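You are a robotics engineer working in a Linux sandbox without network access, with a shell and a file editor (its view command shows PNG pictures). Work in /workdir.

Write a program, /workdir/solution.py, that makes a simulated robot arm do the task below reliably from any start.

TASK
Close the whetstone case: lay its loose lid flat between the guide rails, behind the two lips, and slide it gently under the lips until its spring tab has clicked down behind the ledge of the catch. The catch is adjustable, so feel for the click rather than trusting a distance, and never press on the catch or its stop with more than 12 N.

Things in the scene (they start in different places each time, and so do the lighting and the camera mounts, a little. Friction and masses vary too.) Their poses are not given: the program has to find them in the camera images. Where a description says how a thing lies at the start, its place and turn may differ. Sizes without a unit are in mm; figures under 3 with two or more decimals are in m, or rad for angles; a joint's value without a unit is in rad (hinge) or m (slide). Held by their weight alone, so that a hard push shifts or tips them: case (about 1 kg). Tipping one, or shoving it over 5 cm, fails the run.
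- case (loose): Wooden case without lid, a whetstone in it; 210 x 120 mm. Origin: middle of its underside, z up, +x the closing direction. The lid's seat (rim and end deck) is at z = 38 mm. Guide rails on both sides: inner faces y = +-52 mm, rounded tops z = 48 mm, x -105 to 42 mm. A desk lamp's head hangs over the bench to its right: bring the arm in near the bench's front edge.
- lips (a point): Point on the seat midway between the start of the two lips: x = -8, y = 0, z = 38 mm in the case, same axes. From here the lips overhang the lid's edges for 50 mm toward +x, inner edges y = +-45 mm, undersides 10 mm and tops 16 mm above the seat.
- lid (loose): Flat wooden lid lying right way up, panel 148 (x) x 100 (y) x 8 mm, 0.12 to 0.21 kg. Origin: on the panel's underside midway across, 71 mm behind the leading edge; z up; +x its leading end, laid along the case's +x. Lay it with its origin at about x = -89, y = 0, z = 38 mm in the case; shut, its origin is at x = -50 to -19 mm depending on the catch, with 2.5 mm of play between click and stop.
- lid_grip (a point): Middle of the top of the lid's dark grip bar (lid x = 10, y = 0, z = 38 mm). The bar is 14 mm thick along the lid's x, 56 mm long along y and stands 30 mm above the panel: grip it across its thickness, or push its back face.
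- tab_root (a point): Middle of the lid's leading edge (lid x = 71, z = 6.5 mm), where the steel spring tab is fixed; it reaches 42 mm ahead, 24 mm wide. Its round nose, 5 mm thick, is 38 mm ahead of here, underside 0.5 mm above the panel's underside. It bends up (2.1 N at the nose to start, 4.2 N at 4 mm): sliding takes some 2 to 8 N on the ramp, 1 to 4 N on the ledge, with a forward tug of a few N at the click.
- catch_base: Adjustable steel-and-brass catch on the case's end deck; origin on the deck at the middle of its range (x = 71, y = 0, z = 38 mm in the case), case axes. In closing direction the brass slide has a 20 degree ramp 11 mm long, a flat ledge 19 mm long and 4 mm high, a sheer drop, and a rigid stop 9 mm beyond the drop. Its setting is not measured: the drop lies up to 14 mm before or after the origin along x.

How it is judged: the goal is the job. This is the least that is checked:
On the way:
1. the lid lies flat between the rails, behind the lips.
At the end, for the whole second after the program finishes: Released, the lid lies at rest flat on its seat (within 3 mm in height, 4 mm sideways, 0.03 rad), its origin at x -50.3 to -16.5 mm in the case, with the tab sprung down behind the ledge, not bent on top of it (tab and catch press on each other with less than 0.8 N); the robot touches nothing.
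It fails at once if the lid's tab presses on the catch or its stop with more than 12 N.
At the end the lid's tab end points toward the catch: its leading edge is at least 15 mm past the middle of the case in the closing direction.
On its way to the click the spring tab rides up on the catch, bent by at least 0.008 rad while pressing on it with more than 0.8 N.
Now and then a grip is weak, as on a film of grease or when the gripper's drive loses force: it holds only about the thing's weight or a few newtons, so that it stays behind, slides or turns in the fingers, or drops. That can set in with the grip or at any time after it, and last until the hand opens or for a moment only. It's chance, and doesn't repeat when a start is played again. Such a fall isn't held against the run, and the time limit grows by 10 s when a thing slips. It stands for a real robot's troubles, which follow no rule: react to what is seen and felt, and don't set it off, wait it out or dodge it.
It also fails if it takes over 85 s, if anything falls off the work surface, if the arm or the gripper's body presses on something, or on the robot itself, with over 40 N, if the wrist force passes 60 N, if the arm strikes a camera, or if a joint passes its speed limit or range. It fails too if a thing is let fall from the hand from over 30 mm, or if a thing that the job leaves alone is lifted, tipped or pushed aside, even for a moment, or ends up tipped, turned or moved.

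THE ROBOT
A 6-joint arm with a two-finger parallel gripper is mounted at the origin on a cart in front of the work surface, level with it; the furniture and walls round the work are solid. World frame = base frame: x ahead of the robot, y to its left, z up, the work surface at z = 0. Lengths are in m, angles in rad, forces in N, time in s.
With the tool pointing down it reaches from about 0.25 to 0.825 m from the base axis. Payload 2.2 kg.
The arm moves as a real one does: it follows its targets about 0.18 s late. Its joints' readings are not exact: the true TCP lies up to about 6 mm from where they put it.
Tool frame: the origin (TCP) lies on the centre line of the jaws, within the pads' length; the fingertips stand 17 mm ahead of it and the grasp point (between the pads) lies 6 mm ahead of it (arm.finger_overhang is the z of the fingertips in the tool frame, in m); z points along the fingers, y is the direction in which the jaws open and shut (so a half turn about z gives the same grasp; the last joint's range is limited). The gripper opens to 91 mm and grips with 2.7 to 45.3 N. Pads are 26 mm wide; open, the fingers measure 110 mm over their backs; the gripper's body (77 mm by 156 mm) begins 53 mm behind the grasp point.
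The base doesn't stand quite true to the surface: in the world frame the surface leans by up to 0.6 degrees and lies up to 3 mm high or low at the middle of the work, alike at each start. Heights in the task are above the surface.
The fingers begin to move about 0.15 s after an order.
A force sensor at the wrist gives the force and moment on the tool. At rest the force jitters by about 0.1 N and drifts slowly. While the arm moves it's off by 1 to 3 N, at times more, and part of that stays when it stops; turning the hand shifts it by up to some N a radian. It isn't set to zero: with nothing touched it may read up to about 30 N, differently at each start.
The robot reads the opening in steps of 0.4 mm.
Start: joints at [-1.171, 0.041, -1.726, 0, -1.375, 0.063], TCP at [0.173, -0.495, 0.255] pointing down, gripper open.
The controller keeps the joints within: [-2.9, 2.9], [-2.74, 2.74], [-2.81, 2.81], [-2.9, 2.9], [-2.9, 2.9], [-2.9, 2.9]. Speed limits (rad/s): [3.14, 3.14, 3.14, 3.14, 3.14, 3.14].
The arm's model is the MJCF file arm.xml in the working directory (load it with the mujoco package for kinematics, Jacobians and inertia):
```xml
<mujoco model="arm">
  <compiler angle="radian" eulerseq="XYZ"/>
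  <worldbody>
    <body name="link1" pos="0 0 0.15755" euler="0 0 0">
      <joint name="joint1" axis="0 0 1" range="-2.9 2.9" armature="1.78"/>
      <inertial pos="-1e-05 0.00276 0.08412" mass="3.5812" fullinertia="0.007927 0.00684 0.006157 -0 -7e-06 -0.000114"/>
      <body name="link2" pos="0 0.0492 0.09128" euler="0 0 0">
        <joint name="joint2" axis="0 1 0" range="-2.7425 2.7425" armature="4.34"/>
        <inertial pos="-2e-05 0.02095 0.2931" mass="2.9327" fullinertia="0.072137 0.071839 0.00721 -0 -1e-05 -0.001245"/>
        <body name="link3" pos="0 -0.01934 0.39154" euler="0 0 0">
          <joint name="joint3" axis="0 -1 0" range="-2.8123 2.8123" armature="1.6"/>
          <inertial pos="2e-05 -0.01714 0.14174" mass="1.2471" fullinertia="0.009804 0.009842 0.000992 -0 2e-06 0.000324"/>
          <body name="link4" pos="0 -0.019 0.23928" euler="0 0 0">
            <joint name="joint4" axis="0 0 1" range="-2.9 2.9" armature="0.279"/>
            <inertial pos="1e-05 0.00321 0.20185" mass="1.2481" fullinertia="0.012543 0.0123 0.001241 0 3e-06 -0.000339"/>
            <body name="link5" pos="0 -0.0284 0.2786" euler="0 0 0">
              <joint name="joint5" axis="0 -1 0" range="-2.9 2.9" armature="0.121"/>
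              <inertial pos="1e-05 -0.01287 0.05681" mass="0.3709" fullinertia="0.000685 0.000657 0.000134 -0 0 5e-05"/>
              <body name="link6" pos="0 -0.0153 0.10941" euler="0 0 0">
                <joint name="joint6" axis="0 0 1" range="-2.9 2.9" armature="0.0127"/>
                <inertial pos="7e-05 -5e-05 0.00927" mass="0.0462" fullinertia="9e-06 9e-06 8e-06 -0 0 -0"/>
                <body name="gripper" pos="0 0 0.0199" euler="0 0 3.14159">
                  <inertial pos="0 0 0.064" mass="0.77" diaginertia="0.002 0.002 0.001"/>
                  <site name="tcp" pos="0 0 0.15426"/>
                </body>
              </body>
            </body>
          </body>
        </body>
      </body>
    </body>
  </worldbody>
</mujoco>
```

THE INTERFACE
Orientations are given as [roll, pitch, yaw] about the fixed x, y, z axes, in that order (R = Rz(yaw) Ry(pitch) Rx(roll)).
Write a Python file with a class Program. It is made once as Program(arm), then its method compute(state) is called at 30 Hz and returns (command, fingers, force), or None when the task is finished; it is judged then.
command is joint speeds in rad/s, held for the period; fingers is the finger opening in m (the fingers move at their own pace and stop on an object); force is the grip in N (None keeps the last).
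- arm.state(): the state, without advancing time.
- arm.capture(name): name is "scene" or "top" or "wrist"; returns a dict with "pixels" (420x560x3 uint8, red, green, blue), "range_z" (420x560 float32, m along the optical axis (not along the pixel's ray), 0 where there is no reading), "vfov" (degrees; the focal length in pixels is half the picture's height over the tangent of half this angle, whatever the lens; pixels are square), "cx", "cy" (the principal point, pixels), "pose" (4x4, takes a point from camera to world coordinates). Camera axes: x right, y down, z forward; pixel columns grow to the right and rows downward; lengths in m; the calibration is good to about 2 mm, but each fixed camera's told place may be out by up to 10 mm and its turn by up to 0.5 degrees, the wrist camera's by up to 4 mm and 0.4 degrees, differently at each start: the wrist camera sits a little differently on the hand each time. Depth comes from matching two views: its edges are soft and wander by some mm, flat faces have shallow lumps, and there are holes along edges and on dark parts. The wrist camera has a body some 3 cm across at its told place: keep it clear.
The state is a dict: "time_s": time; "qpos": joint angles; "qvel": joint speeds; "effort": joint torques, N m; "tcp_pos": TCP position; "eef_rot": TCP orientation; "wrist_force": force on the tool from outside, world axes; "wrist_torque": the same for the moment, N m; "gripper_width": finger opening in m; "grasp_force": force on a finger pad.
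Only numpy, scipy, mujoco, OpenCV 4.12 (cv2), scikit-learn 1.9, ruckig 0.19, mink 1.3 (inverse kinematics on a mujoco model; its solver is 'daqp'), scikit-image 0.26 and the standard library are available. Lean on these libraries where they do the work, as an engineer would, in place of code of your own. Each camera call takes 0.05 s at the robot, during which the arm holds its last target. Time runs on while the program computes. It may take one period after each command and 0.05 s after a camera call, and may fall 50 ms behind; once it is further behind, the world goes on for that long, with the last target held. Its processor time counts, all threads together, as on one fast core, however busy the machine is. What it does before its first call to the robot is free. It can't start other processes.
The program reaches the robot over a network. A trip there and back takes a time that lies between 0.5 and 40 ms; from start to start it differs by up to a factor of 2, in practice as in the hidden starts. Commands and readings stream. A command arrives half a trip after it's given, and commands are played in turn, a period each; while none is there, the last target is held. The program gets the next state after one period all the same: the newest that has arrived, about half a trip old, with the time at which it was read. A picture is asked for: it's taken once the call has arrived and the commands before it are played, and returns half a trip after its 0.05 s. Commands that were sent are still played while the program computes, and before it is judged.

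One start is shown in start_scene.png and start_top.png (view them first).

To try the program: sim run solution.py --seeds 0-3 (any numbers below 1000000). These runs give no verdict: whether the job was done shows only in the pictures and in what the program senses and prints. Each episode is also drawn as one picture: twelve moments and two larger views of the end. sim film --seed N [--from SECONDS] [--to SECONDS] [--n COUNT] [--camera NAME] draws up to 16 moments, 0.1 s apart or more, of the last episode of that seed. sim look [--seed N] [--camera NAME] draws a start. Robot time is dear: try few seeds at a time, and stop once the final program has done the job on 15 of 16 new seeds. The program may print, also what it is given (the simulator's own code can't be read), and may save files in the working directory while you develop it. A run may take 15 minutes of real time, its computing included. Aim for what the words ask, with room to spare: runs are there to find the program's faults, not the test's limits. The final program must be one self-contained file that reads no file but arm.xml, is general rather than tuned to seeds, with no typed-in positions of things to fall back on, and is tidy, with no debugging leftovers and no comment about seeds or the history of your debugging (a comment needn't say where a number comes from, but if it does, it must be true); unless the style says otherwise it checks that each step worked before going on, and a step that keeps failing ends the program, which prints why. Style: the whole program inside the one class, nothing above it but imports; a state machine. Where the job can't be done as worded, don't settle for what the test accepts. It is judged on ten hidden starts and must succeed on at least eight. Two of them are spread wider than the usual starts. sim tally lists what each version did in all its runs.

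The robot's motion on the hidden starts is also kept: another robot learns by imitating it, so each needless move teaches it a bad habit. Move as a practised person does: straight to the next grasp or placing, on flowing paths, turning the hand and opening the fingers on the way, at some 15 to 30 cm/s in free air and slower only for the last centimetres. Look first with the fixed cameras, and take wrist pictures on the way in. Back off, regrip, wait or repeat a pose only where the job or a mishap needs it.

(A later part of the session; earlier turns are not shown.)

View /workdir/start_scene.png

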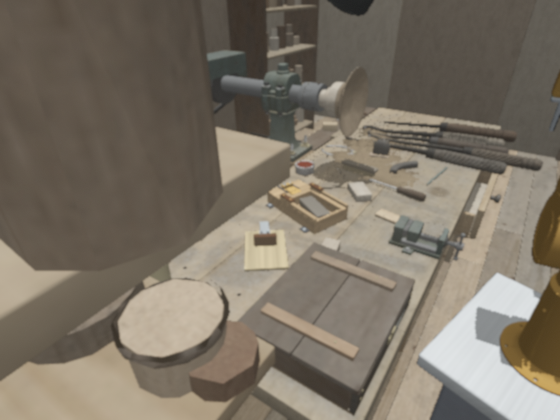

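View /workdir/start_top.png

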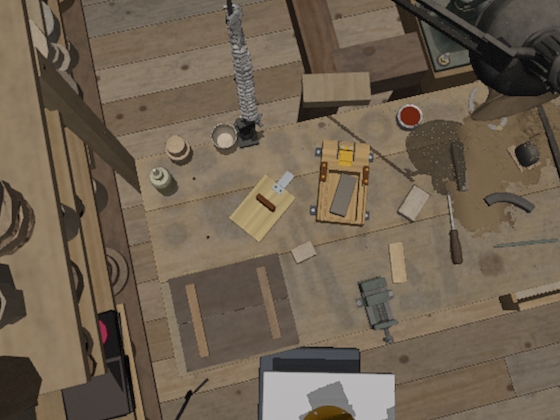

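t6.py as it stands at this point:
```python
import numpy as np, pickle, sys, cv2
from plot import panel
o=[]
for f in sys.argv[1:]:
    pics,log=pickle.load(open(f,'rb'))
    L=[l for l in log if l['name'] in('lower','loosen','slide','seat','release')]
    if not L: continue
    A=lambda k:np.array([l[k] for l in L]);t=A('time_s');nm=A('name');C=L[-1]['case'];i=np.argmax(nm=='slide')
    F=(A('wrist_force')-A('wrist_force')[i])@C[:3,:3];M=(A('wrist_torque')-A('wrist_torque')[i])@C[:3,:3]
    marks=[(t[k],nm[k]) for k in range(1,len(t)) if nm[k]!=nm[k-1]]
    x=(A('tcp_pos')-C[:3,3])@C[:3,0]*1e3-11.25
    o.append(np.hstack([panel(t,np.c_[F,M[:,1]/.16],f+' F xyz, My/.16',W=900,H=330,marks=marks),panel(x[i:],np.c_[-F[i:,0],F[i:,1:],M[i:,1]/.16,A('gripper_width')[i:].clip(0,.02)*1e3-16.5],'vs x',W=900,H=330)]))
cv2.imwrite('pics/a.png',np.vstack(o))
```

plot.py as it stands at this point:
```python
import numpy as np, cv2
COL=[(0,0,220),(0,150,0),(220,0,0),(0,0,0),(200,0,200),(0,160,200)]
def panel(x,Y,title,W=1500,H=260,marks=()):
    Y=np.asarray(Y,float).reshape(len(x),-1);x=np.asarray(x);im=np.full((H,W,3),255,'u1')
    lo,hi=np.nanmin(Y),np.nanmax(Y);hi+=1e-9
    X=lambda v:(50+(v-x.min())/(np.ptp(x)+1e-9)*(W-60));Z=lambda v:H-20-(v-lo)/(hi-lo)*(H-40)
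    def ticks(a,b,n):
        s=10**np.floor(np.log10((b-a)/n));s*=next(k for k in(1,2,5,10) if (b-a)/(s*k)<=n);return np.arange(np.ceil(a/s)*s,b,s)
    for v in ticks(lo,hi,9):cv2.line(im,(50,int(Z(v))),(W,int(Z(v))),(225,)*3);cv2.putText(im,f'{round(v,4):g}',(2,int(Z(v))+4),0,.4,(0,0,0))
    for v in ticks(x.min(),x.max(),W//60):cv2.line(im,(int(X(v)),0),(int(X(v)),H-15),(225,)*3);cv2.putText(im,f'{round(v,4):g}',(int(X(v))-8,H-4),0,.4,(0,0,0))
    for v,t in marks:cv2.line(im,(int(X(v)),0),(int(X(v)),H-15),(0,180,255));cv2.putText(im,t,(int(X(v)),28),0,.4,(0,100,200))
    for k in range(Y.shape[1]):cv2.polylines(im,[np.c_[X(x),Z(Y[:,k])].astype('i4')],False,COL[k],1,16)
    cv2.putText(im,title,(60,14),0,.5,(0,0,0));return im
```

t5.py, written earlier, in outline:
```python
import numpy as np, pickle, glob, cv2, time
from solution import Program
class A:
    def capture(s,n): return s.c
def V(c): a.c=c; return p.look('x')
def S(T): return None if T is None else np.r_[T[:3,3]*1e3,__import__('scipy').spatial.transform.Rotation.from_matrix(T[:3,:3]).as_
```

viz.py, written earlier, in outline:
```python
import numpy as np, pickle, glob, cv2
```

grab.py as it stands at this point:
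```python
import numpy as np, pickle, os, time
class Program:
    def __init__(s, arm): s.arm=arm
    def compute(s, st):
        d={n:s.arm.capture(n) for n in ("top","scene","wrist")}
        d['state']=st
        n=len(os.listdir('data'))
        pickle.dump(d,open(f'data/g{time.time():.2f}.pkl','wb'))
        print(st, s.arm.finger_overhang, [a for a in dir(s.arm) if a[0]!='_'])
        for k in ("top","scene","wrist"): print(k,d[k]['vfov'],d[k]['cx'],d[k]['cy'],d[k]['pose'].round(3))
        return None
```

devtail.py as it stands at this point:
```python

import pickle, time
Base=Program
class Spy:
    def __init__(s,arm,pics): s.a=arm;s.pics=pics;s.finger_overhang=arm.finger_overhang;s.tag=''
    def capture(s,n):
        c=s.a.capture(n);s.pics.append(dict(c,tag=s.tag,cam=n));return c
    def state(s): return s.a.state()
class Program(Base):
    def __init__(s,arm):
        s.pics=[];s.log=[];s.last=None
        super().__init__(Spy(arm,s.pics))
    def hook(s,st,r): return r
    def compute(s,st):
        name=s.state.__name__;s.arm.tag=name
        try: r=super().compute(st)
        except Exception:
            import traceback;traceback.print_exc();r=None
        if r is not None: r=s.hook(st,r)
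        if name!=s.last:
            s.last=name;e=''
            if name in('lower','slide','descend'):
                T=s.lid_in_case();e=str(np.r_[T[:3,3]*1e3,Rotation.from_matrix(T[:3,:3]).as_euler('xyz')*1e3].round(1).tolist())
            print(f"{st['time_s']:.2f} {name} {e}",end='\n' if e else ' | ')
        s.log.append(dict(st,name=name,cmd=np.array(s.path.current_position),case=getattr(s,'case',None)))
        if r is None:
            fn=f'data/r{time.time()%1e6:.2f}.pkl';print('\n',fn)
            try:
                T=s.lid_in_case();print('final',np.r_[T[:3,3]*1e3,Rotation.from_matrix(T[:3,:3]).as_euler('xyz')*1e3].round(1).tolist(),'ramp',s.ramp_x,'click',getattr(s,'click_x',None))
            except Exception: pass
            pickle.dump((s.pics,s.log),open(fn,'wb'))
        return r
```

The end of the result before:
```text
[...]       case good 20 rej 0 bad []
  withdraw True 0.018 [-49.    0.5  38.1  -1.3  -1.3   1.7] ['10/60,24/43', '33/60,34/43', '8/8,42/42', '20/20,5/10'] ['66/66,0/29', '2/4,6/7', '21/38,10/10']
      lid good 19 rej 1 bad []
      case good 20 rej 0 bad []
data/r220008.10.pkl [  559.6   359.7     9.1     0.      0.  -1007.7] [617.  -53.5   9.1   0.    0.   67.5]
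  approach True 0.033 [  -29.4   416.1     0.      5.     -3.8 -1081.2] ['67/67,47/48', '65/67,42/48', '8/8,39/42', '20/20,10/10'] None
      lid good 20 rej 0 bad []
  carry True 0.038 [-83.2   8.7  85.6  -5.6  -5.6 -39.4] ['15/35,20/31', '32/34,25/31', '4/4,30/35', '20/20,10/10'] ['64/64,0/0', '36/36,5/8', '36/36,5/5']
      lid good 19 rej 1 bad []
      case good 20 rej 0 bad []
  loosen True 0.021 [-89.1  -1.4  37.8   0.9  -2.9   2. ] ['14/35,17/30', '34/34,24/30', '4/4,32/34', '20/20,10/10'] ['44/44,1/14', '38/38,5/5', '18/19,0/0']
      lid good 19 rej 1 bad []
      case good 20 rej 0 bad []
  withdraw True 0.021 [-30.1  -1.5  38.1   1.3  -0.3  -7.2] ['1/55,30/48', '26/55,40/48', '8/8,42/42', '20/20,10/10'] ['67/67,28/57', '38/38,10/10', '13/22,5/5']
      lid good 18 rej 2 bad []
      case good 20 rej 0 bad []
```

```bash
cd /workdir; sed -i "s/'ramp',s.ramp_x,/'free\/ledge',round(s.free,2),round(s.ledge,2),/" devtail.py; cat solution.py devtail.py > dev.py; sim run dev.py --seeds 1,3,4,5
```

```text
seed 1: ran (18.04 s, 0.09 s of it while the program computed)
  peaks (forces smoothed over 0.04 s; joint_speed as a share of its limit): {'wrist_N': 7.59, 'joint_speed': 0.42}
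  printed:
    0.00 survey  | 0.26 approach  | 3.73 descend [-125.3, 316.5, 0.0, 3.4, -1.5, -907.4]
    4.90 grip  | 5.57 lift  | 6.07 carry  | 7.75 lower [-94.8, 7.0, 80.4, 0.3, 2.5, -44.5]
    9.72 loosen  | 10.09 slide [-87.1, 0.3, 38.1, -1.4, -0.6, 1.3]
    15.59 seat  | 15.66 release  | 15.96 withdraw  | The lid has clicked shut.
    
     data/r220284.84.pkl
    final [-26.2, 0.2, 38.0, 2.1, -0.3, 1.5] free/ledge 0.33 1.64 click -0.027032766324257884
seed 3: ran (16.95 s, 0.11 s of it while the program computed)
  peaks (forces smoothed over 0.04 s; joint_speed as a share of its limit): {'wrist_N': 7.83, 'joint_speed': 0.4}
  printed:
    0.00 survey  | 0.28 approach  | 3.80 descend [-166.1, 261.3, -0.0, -2.8, -5.0, 1865.0]
    4.97 grip  | 5.63 lift  | 6.13 carry  | 7.88 lower [-90.0, 11.7, 82.8, 7.4, 1.2, 25.4]
    9.65 loosen  | 10.03 slide [-87.6, 0.2, 37.8, -3.6, -2.0, -2.4]
    14.50 seat  | 14.57 release  | 14.87 withdraw  | The lid has clicked shut.
    
     data/r220283.68.pkl
    final [-33.2, 1.4, 38.1, 0.9, -1.0, 2.9] free/ledge 0.44 1.91 click -0.03709924640756559
seed 4: ran (30.31 s, 0.19 s of it while the program computed)
  peaks (forces smoothed over 0.04 s; joint_speed as a share of its limit): {'wrist_N': 44.64, 'joint_speed': 0.62}
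  printed:
    0.00 survey  | 0.25 approach  | 3.93 descend [-20.7, 214.0, 0.0, 1.8, 3.9, -2229.1]
    4.93 grip  | 5.60 lift  | 6.20 carry  | 8.15 lower [-88.4, 2.1, 84.7, 2.6, -3.6, -38.6]
    8.58 loosen  | Trying again: the lid doesn't lie flat between the rails.
    8.99 search  | 10.11 approach  | 10.22 descend [-92.2, 1.9, 55.8, 76.6, 200.2, 13.6]
    11.82 grip  | 12.49 lift  | 12.86 carry  | Trying again: the lid fell from the fingers.
    13.09 search  | 13.67 approach  | 13.78 descend [-84.6, 0.7, 56.1, 27.8, 241.5, 18.8]
    15.51 grip  | 16.18 lift  | 16.54 carry  | 17.19 lower [-84.2, 0.7, 91.8, 9.6, 36.8, 7.2]
    17.73 loosen  | Trying again: the lid isn't where it was laid.
    18.11 search  | 19.17 approach  | 19.72 descend [-111.9, 2.2, 56.1, 295.8, 53.7, 33.4]
    20.95 grip  | 21.62 lift  | 21.98 carry  | 22.73 lower [-88.0, -1.4, 87.3, 29.2, 1.2, 1.7]
    23.20 loosen  | Trying again: the lid doesn't lie flat between the rails.
    23.58 search  | 24.69 approach  | 24.81 descend [-102.8, 3.4, 56.7, 105.7, 196.6, 39.7]
    26.44 grip  | 27.11 lift  | 27.48 carry  | 28.12 lower [-87.5, -0.3, 90.9, 33.4, 30.2, 3.1]
    28.66 loosen  | Stopped: the lid isn't where it was laid, after 5 tries.
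    
     data/r220326.05.pkl
seed 5: ran (18.89 s, 0.08 s of it while the program computed)
  peaks (forces smoothed over 0.04 s; joint_speed as a share of its limit): {'wrist_N': 11.39, 'joint_speed': 0.48}
  printed:
    0.00 survey  | 0.27 approach  | 3.95 descend [-139.1, 338.0, 0.0, 4.8, -0.2, -1128.2]
    5.12 grip  | 5.78 lift  | 6.45 carry  | 8.24 lower [-81.6, -1.8, 102.2, 2.9, -7.5, -28.8]
    10.18 loosen  | 10.56 slide [-89.1, 0.0, 37.8, -1.6, -3.4, 0.8]
    16.43 seat  | 16.46 release  | 16.76 withdraw  | The lid has clicked shut.
    
     data/r220285.48.pkl
    final [-22.9, -0.4, 38.0, 0.4, 1.4, -7.2] free/ledge 0.33 1.76 click -0.02598338568193255
seed 1 drawn, picture: /workdir/pics/film_18_1.png
seed 3 drawn, picture: /workdir/pics/film_18_3.png
seed 4 drawn, picture: /workdir/pics/film_18_4.png
seed 5 drawn, picture: /workdir/pics/film_18_5.png
4 run
```

```bash
cd /workdir; python t6.py data/r220284.84.pkl data/r220283.68.pkl data/r220285.48.pkl; python - <<'E'
import pickle,numpy as np,cv2
from plot import panel
pics,log=pickle.load(open('data/r220326.05.pkl','rb'))
L=[l for l in log if 5<l['time_s']<19]
A=lambda k:np.array([l[k] for l in L]);t=A('time_s');nm=A('name');marks=[(t[k],nm[k]) for k in range(1,len(t)) if nm[k]!=nm[k-1]]
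ims=[c['pixels'][...,::-1] for c in pics[3:9]]
cv2.imwrite('pics/b.png',np.vstack([panel(t,np.clip(A('wrist_force')-A('wrist_force')[0],-15,15),'F',W=1680,marks=marks),panel(t,np.c_[A('tcp_pos')[:,2],A('cmd')[:,2],A('gripper_width')],'z',W=1680,marks=marks),np.hstack(ims[:3]),np.hstack(ims[3:])]))
print([c['tag'] for c in pics])
E
```

View /workdir/pics/a.png

View /workdir/pics/b.png

```text
['survey', 'survey', 'approach', 'carry', 'loosen', 'search', 'search', 'approach', 'search', 'approach', 'carry', 'loosen', 'search', 'search', 'approach', 'carry', 'loosen', 'search', 'search', 'approach', 'carry', 'loosen']
```

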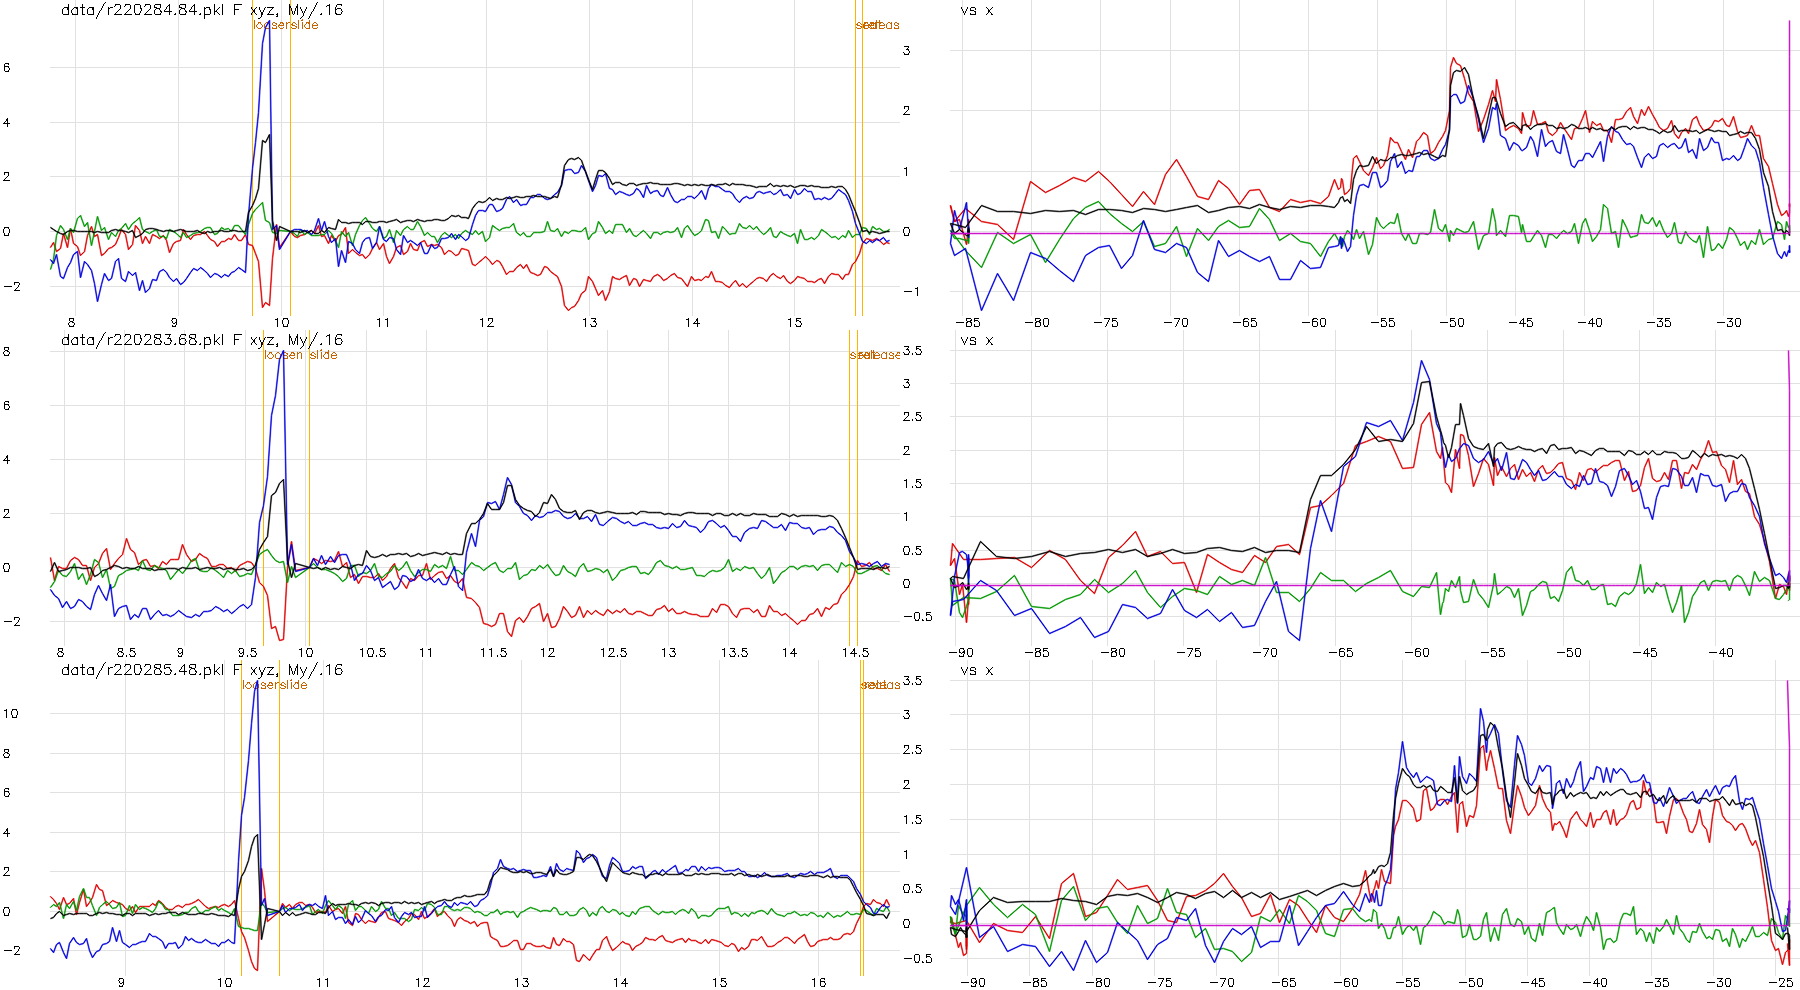

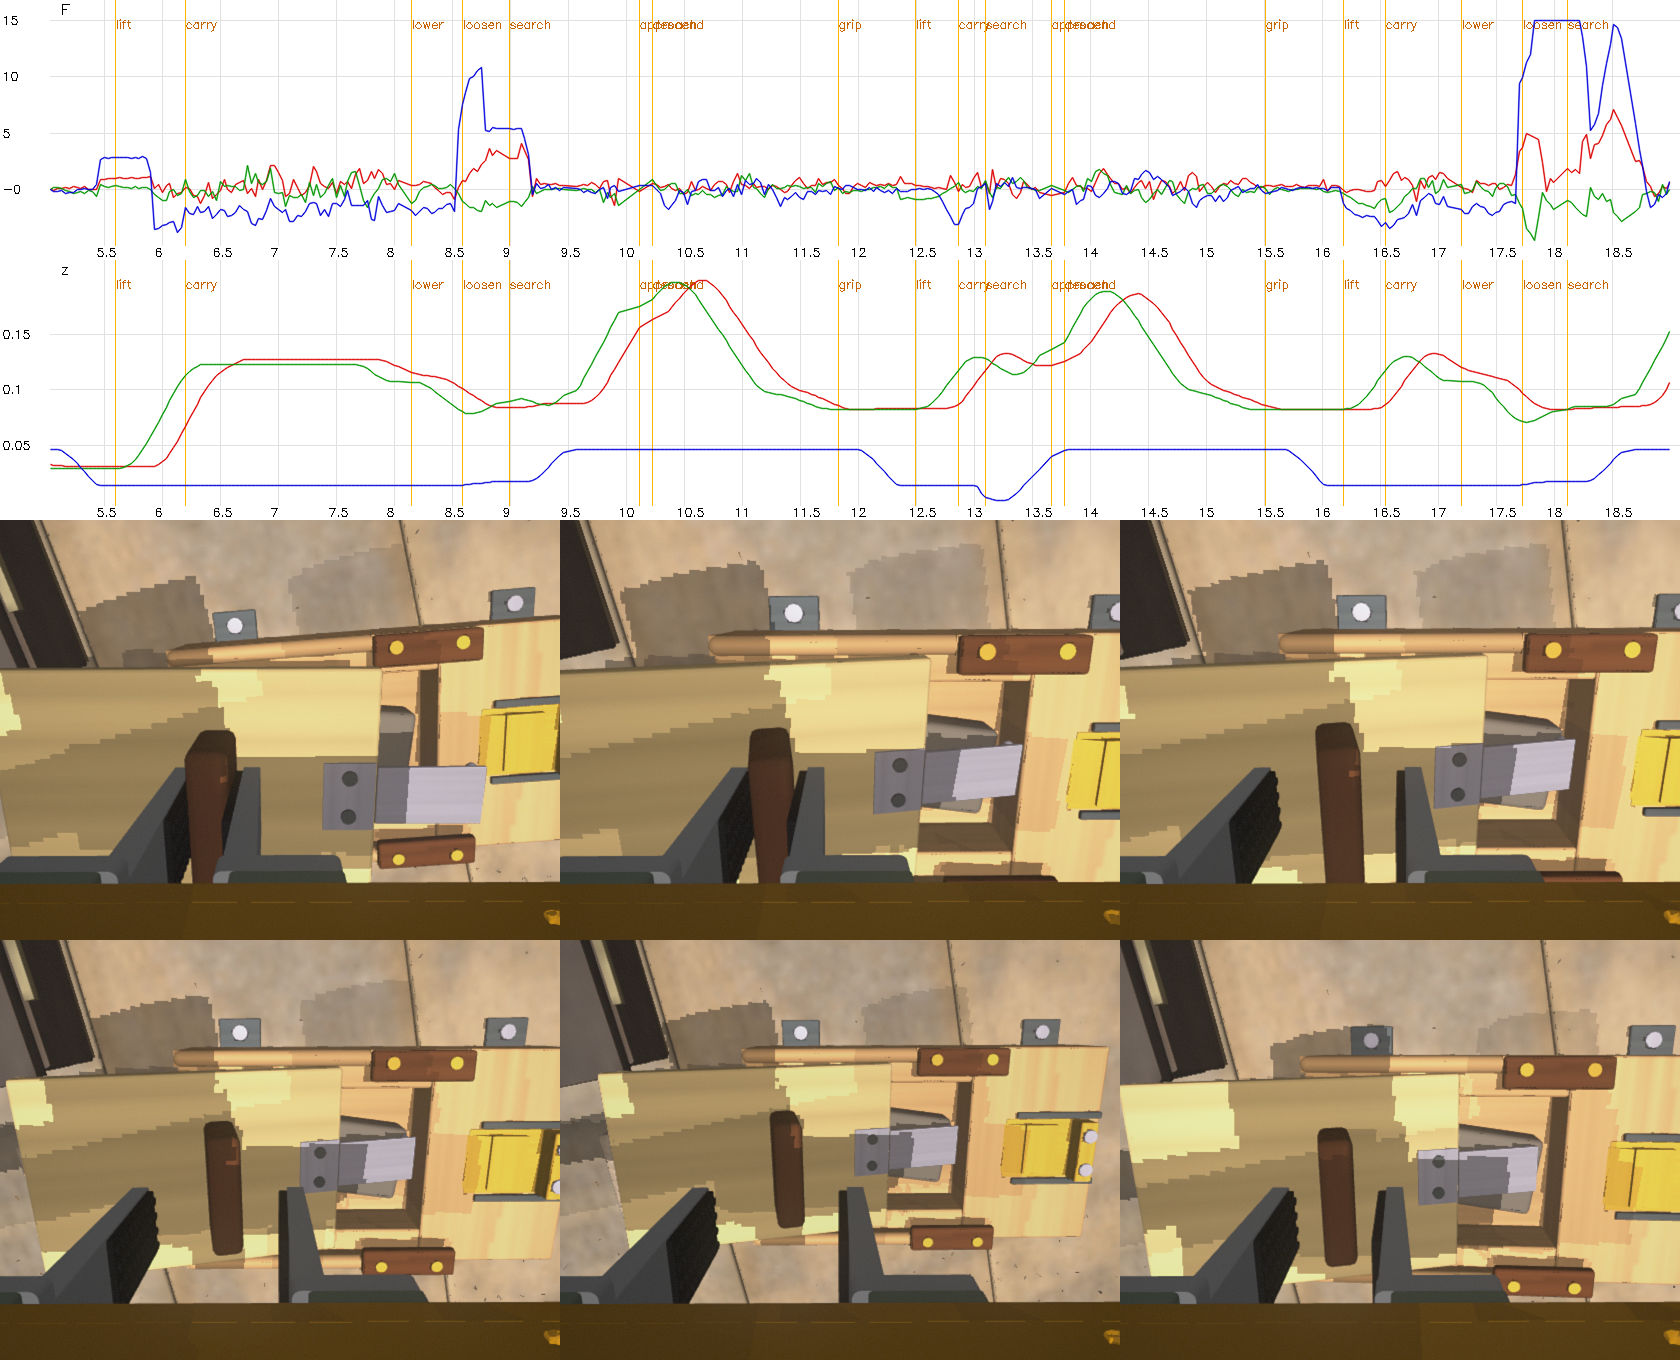

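```bash
cd /workdir; cat > t10.py <<'E'
import pickle,numpy as np,cv2,sys
from t5 import a,p,V,S
from viz import cloud
pics,log=pickle.load(open('data/r220326.05.pkl','rb'))
C=[l for l in log if l['name']=='lower'][0]['case'];v=V(pics[0]);pl=p.plan_view(v);Ct=p.find(pl,p.case_shape)
o=[]
def ortho(c,C):
    P,ok=cloud(c);P=p.apply(np.linalg.inv(C),P[ok]);col=c['pixels'][ok][:,::-1];i=np.argsort(P[:,2]);P=P[i];col=col[i];m=P[:,2]<.1;P=P[m];col=col[m]
    im=np.zeros((600,900,3),'u1');h=im.copy();hc=cv2.applyColorMap((np.clip(P[:,2]/.1,0,1)*255).astype('u1')[:,None],cv2.COLORMAP_TURBO)[:,0]
    u=((P[:,0]+.3)*2000).astype(int);r=((.15-P[:,1])*2000).astype(int);n=6 if c['cam']=='top' else 2
    m=(u>=n)&(u<900-n)&(r>=n)&(r<600-n)
    for x in range(-n//2,n//2):
        for y in range(-n//2,n//2): im[r[m]+x,u[m]+y]=col[m];h[r[m]+x,u[m]+y]=hc[m]
    for I in(im,h):cv2.rectangle(I,(int((.3-.165)*2000),200),(int((.3-.017)*2000),400),(255,255,255),1)
    return np.hstack([im,h])
cv2.imwrite('pics/a.png',np.vstack([ortho(pics[0],Ct),ortho(pics[13],C)]))
E
python t10.py
```

View /workdir/pics/a.png

View /workdir/pics/film_18_4.png

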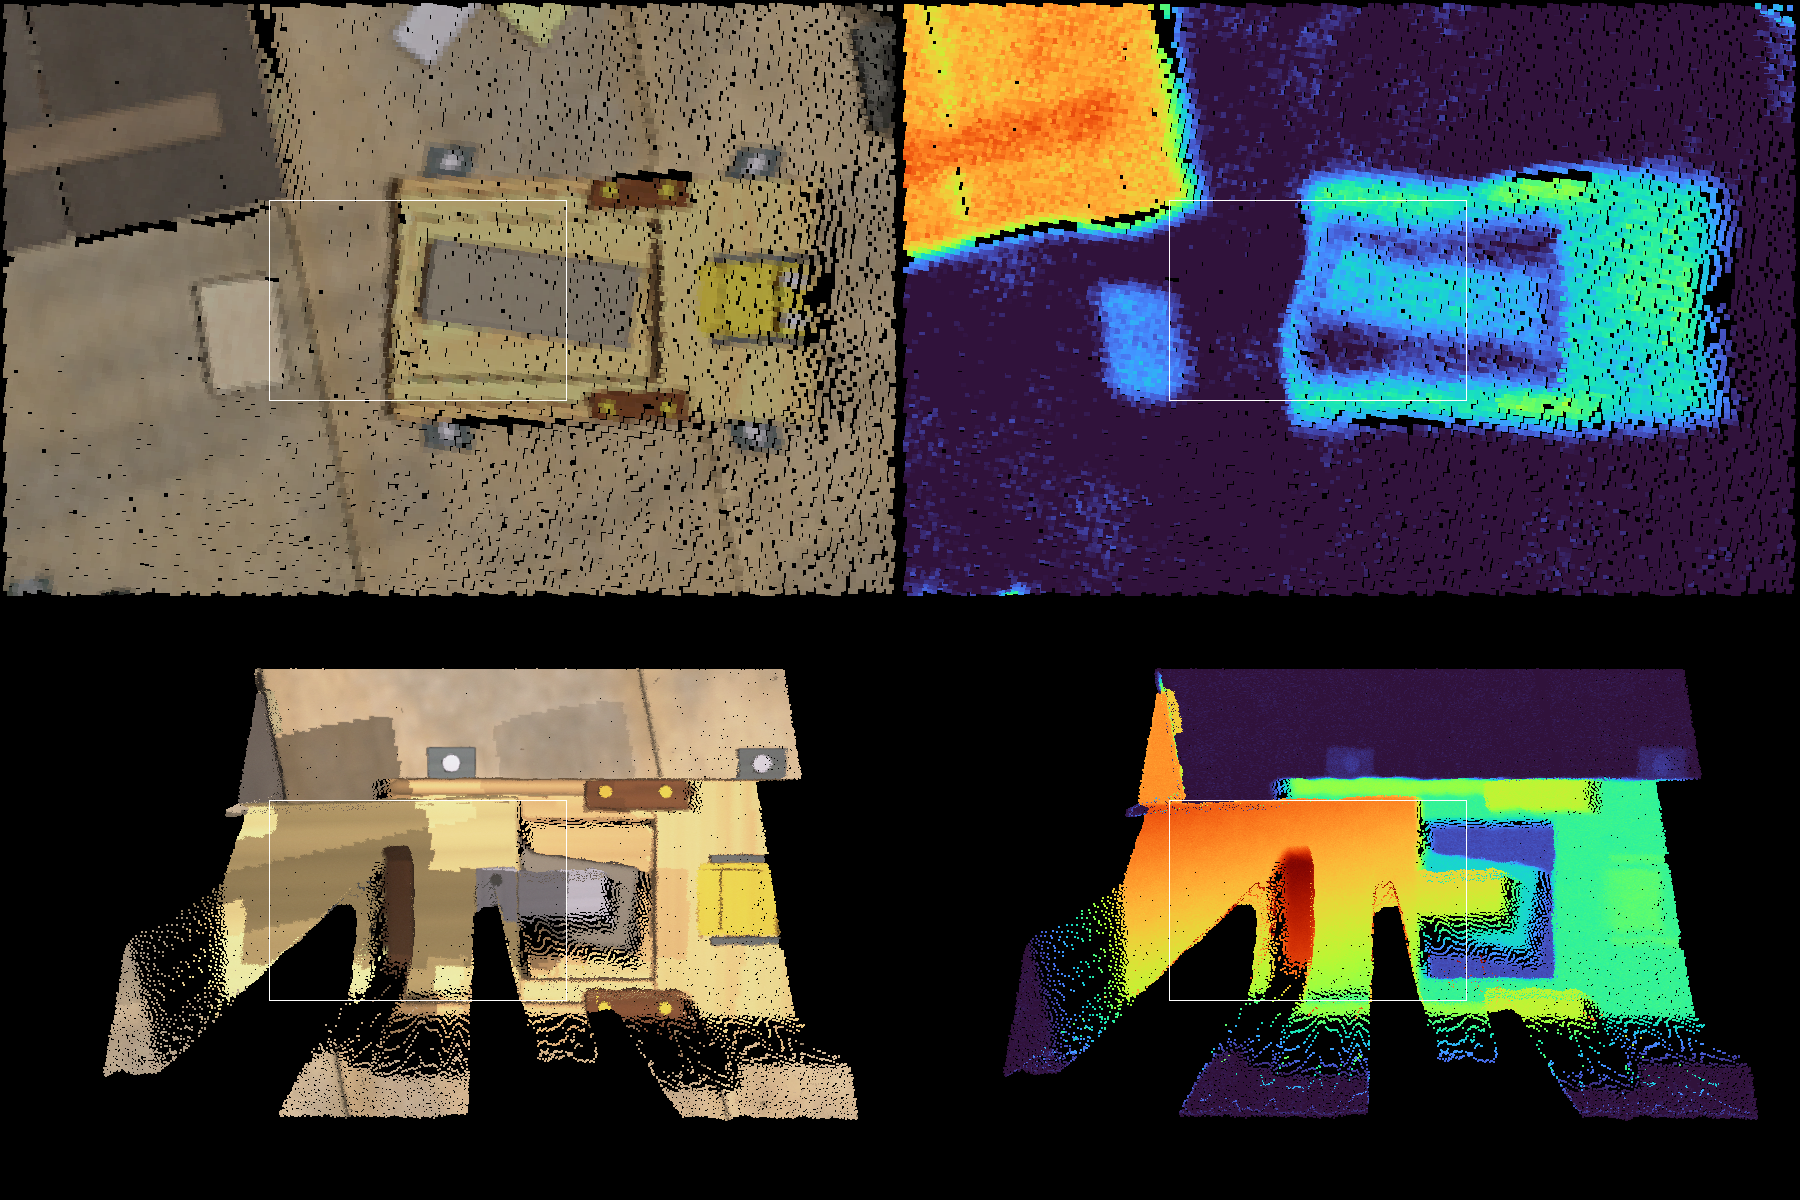

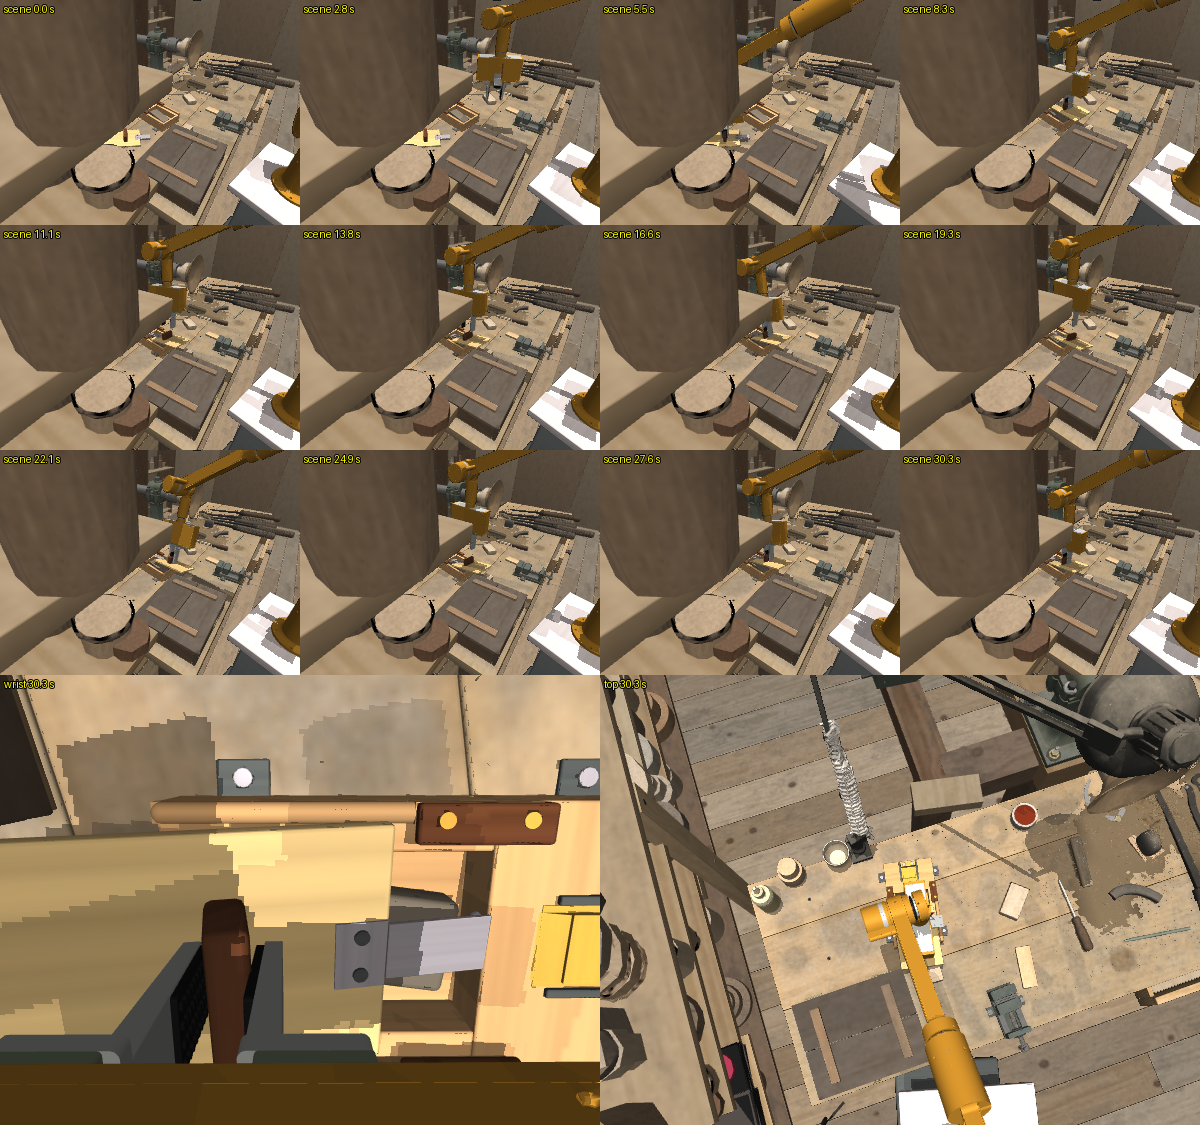

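```bash
cd /workdir; cat > grab.py <<'E'
import pickle, time
class Program:
    def __init__(s, arm): s.arm=arm
    def compute(s, st):
        fn=f'data/h{time.time()%1e6:.3f}.pkl';print(fn)
        pickle.dump({'top':s.arm.capture('top')},open(fn,'wb'))
E
sim run grab.py --seeds 100-139 | grep -E "^seed .*ran|data/" | paste - - | awk '{print $2,$NF}' > seeds.txt; cat > t11.py <<'E'
import pickle,numpy as np,cv2,sys
from t5 import a,p,V,S
o=[]
for line in open('seeds.txt'):
    sd,f=line.split();c=pickle.load(open(f,'rb'))['top'];v=V(c);pl=p.plan_view(v);C=p.find(pl,p.case_shape);L=p.find(pl,p.lid_shape)
    sc=[p.match(pl,sh,np.array([[T[0,3],T[1,3],p.yaw_of(T)]]))[0].round(2) for sh,T in((p.case_shape,C),(p.lid_shape,L))]
    H=cv2.medianBlur(pl.layers[...,0].copy(),3);ij=np.argwhere(H>.04)*p.MAP_CELL+p.MAP_ORIGIN;Q=p.apply(np.linalg.inv(C),np.c_[ij,np.zeros(len(ij))]);Q=Q[Q[:,0]<-.12]
    d=np.maximum(-.165-Q[:,0],np.abs(Q[:,1])-.05).min()
    print(sd,S(C)[[0,1,5]],S(L)[[0,1,5]],*sc,'clear mm',round(d*1e3))
    im=c['pixels'][...,::-1].copy();cv2.polylines(im,[p.project(v,p.apply(C,np.array([[-.165,-.05,.05],[-.165,.05,.05],[-.017,.05,.05],[-.017,-.05,.05]])))[0].round().astype('i4')],True,(255,255,255))
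    cv2.line(im,*[tuple(x) for x in p.project(v,p.apply(L,np.array([[0,0,0],[.11,0,0]])))[0].round().astype(int).tolist()],(0,0,255))
    im=im[100:330,160:420].copy();cv2.putText(im,sd,(3,15),0,.5,(255,255,255));o.append(im)
cv2.imwrite('pics/a.png',np.vstack([np.hstack(o[i:i+8]) for i in range(0,40,8)]))
E
python t11.py
```

View /workdir/pics/a.png

```text
100: [630.1 -66.5 304.1] [ 513.7  255.6 2353.5] 0.72 0.73 clear mm 101
101: [ 636.4   60.7 -129.5] [ 528.3  272.4 -698.1] 0.75 0.86 clear mm 49
102: [653.  -66.5 112.5] [ 562.   142.  1615.8] 0.75 0.79 clear mm 103
103: [644.1 -33.2 219.5] [ 599.4  236.6 2032.4] 0.8 0.84 clear mm 111
104: [596.4 -41.3 -62. ] [546. 190. -90.] 0.8 0.87 clear mm 60
105: [637.  -41.5 -67.5] [  608.6   291.4 -1334.2] 0.74 0.78 clear mm 85
106: [590.4 -48.7 287. ] [  558.6   193.4 -1244.2] 0.7 0.84 clear mm 63
107: [ 607.  -125.5    0. ] [569.6 188.3 850.2] 0.74 0.86 clear mm 72
108: [ 572.1  -62.8 -152. ] [  537.7   268.4 -2331. ] 0.76 0.77 clear mm 27
109: [601.  -86.5  67.5] [ 561.   331.3 1981.9] 0.74 0.63 clear mm 68
110: [ 617.    86.5 -157.5] [ 554.3  296.2 1351.3] 0.73 0.8 clear mm 47
111: [640.4  27.3 152. ] [ 597.8  200.3 3079.6] 0.72 0.82 clear mm 70
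112: [ 628.   -26.9 -259.1] [  567.4   207.4 -1964.9] 0.72 0.83 clear mm 70
113: [605.  -53.5 -22.5] [  592.    240.  -1548.3] 0.76 0.83 clear mm 52
114: [613.  -73.5  67.5] [ 501.   237.3 2184.4] 0.77 0.8 clear mm 89
115: [ 620.1  -35.5 -304.1] [ 563.6  205.7 -737.7] 0.77 0.84 clear mm 70
116: [633.  -77.5   0. ] [  531.    236.7 -1204.7] 0.75 0.83 clear mm 98
117: [643.   29.5   0. ] [  505.6   297.7 -1030.2] 0.75 0.81 clear mm 60
118: [625.  -98.5  22.5] [567.6 158.3 760.2] 0.77 0.85 clear mm 98
119: [613.   61.5 157.5] [ 506.2  357.7 -152. ] 0.79 0.82 clear mm 53
120: [ 626.4 -124.7   39.5] [ 592.3  200.2 1531.3] 0.75 0.85 clear mm 87
121: [601.  -40.5  22.5] [ 536.3  330.2 1463.8] 0.71 0.71 clear mm 72
122: [586.4 -88.7 197. ] [  525.    358.7 -1024.7] 0.68 0.74 clear mm 58
123: [ 590.4  -39.3 -197. ] [  589.4   245.4 -1852.4] 0.73 0.8 clear mm 38
124: [636.1 -69.2  84.5] [ 583.7  353.6 2331. ] 0.74 0.84 clear mm 85
125: [ 640.1  -11.5 -236.6] [  590.    244.  -3006.6] 0.79 0.8 clear mm 82
126: [ 582.4  -25.3 -219.5] [546.  252.   67.5] 0.77 0.8 clear mm 53
127: [ 652.1   21.2 -129.5] [ 602.   242.  3141.6] 0.71 0.81 clear mm 63
128: [ 626.1   -4.8 -264.5] [  563.    252.7 -2206.9] 0.77 0.84 clear mm 62
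129: [600.1  74.8 174.5] [  569.7   312.4 -2466. ] 0.8 0.84 clear mm 30
130: [641.   37.5 157.5] [  605.    272.7 -2004.4] 0.73 0.78 clear mm 79
131: [ 590.    49.1 -259.1] [  555.4   253.4 -2837.5] 0.69 0.83 clear mm 14
132: [ 648.1 -101.2  219.5] [  515.7   339.8 -1700.3] 0.8 0.83 clear mm 99
133: [642.4 -48.7  39.5] [ 548.2  315.7 -287. ] 0.76 0.78 clear mm 101
134: [ 635.  -105.5 -112.5] [  589.4   179.4 -1964.9] 0.74 0.85 clear mm 95
135: [ 614.4  -83.3 -174.5] [ 506.   260.  1683.3] 0.69 0.79 clear mm 71
136: [596.  -73.1 214.1] [ 598.6  232.6 1199.2] 0.77 0.84 clear mm 46
137: [588.1 -54.8 -17. ] [  530.3   357.8 -1373.8] 0.76 0.75 clear mm 52
138: [612.4  45.3 219.5] [ 497.4  268.6 1987.4] 0.76 0.81 clear mm 64
139: [644.4 -80.7 264.5] [ 564.6  124.6 1244.2] 0.76 0.85 clear mm 98
```

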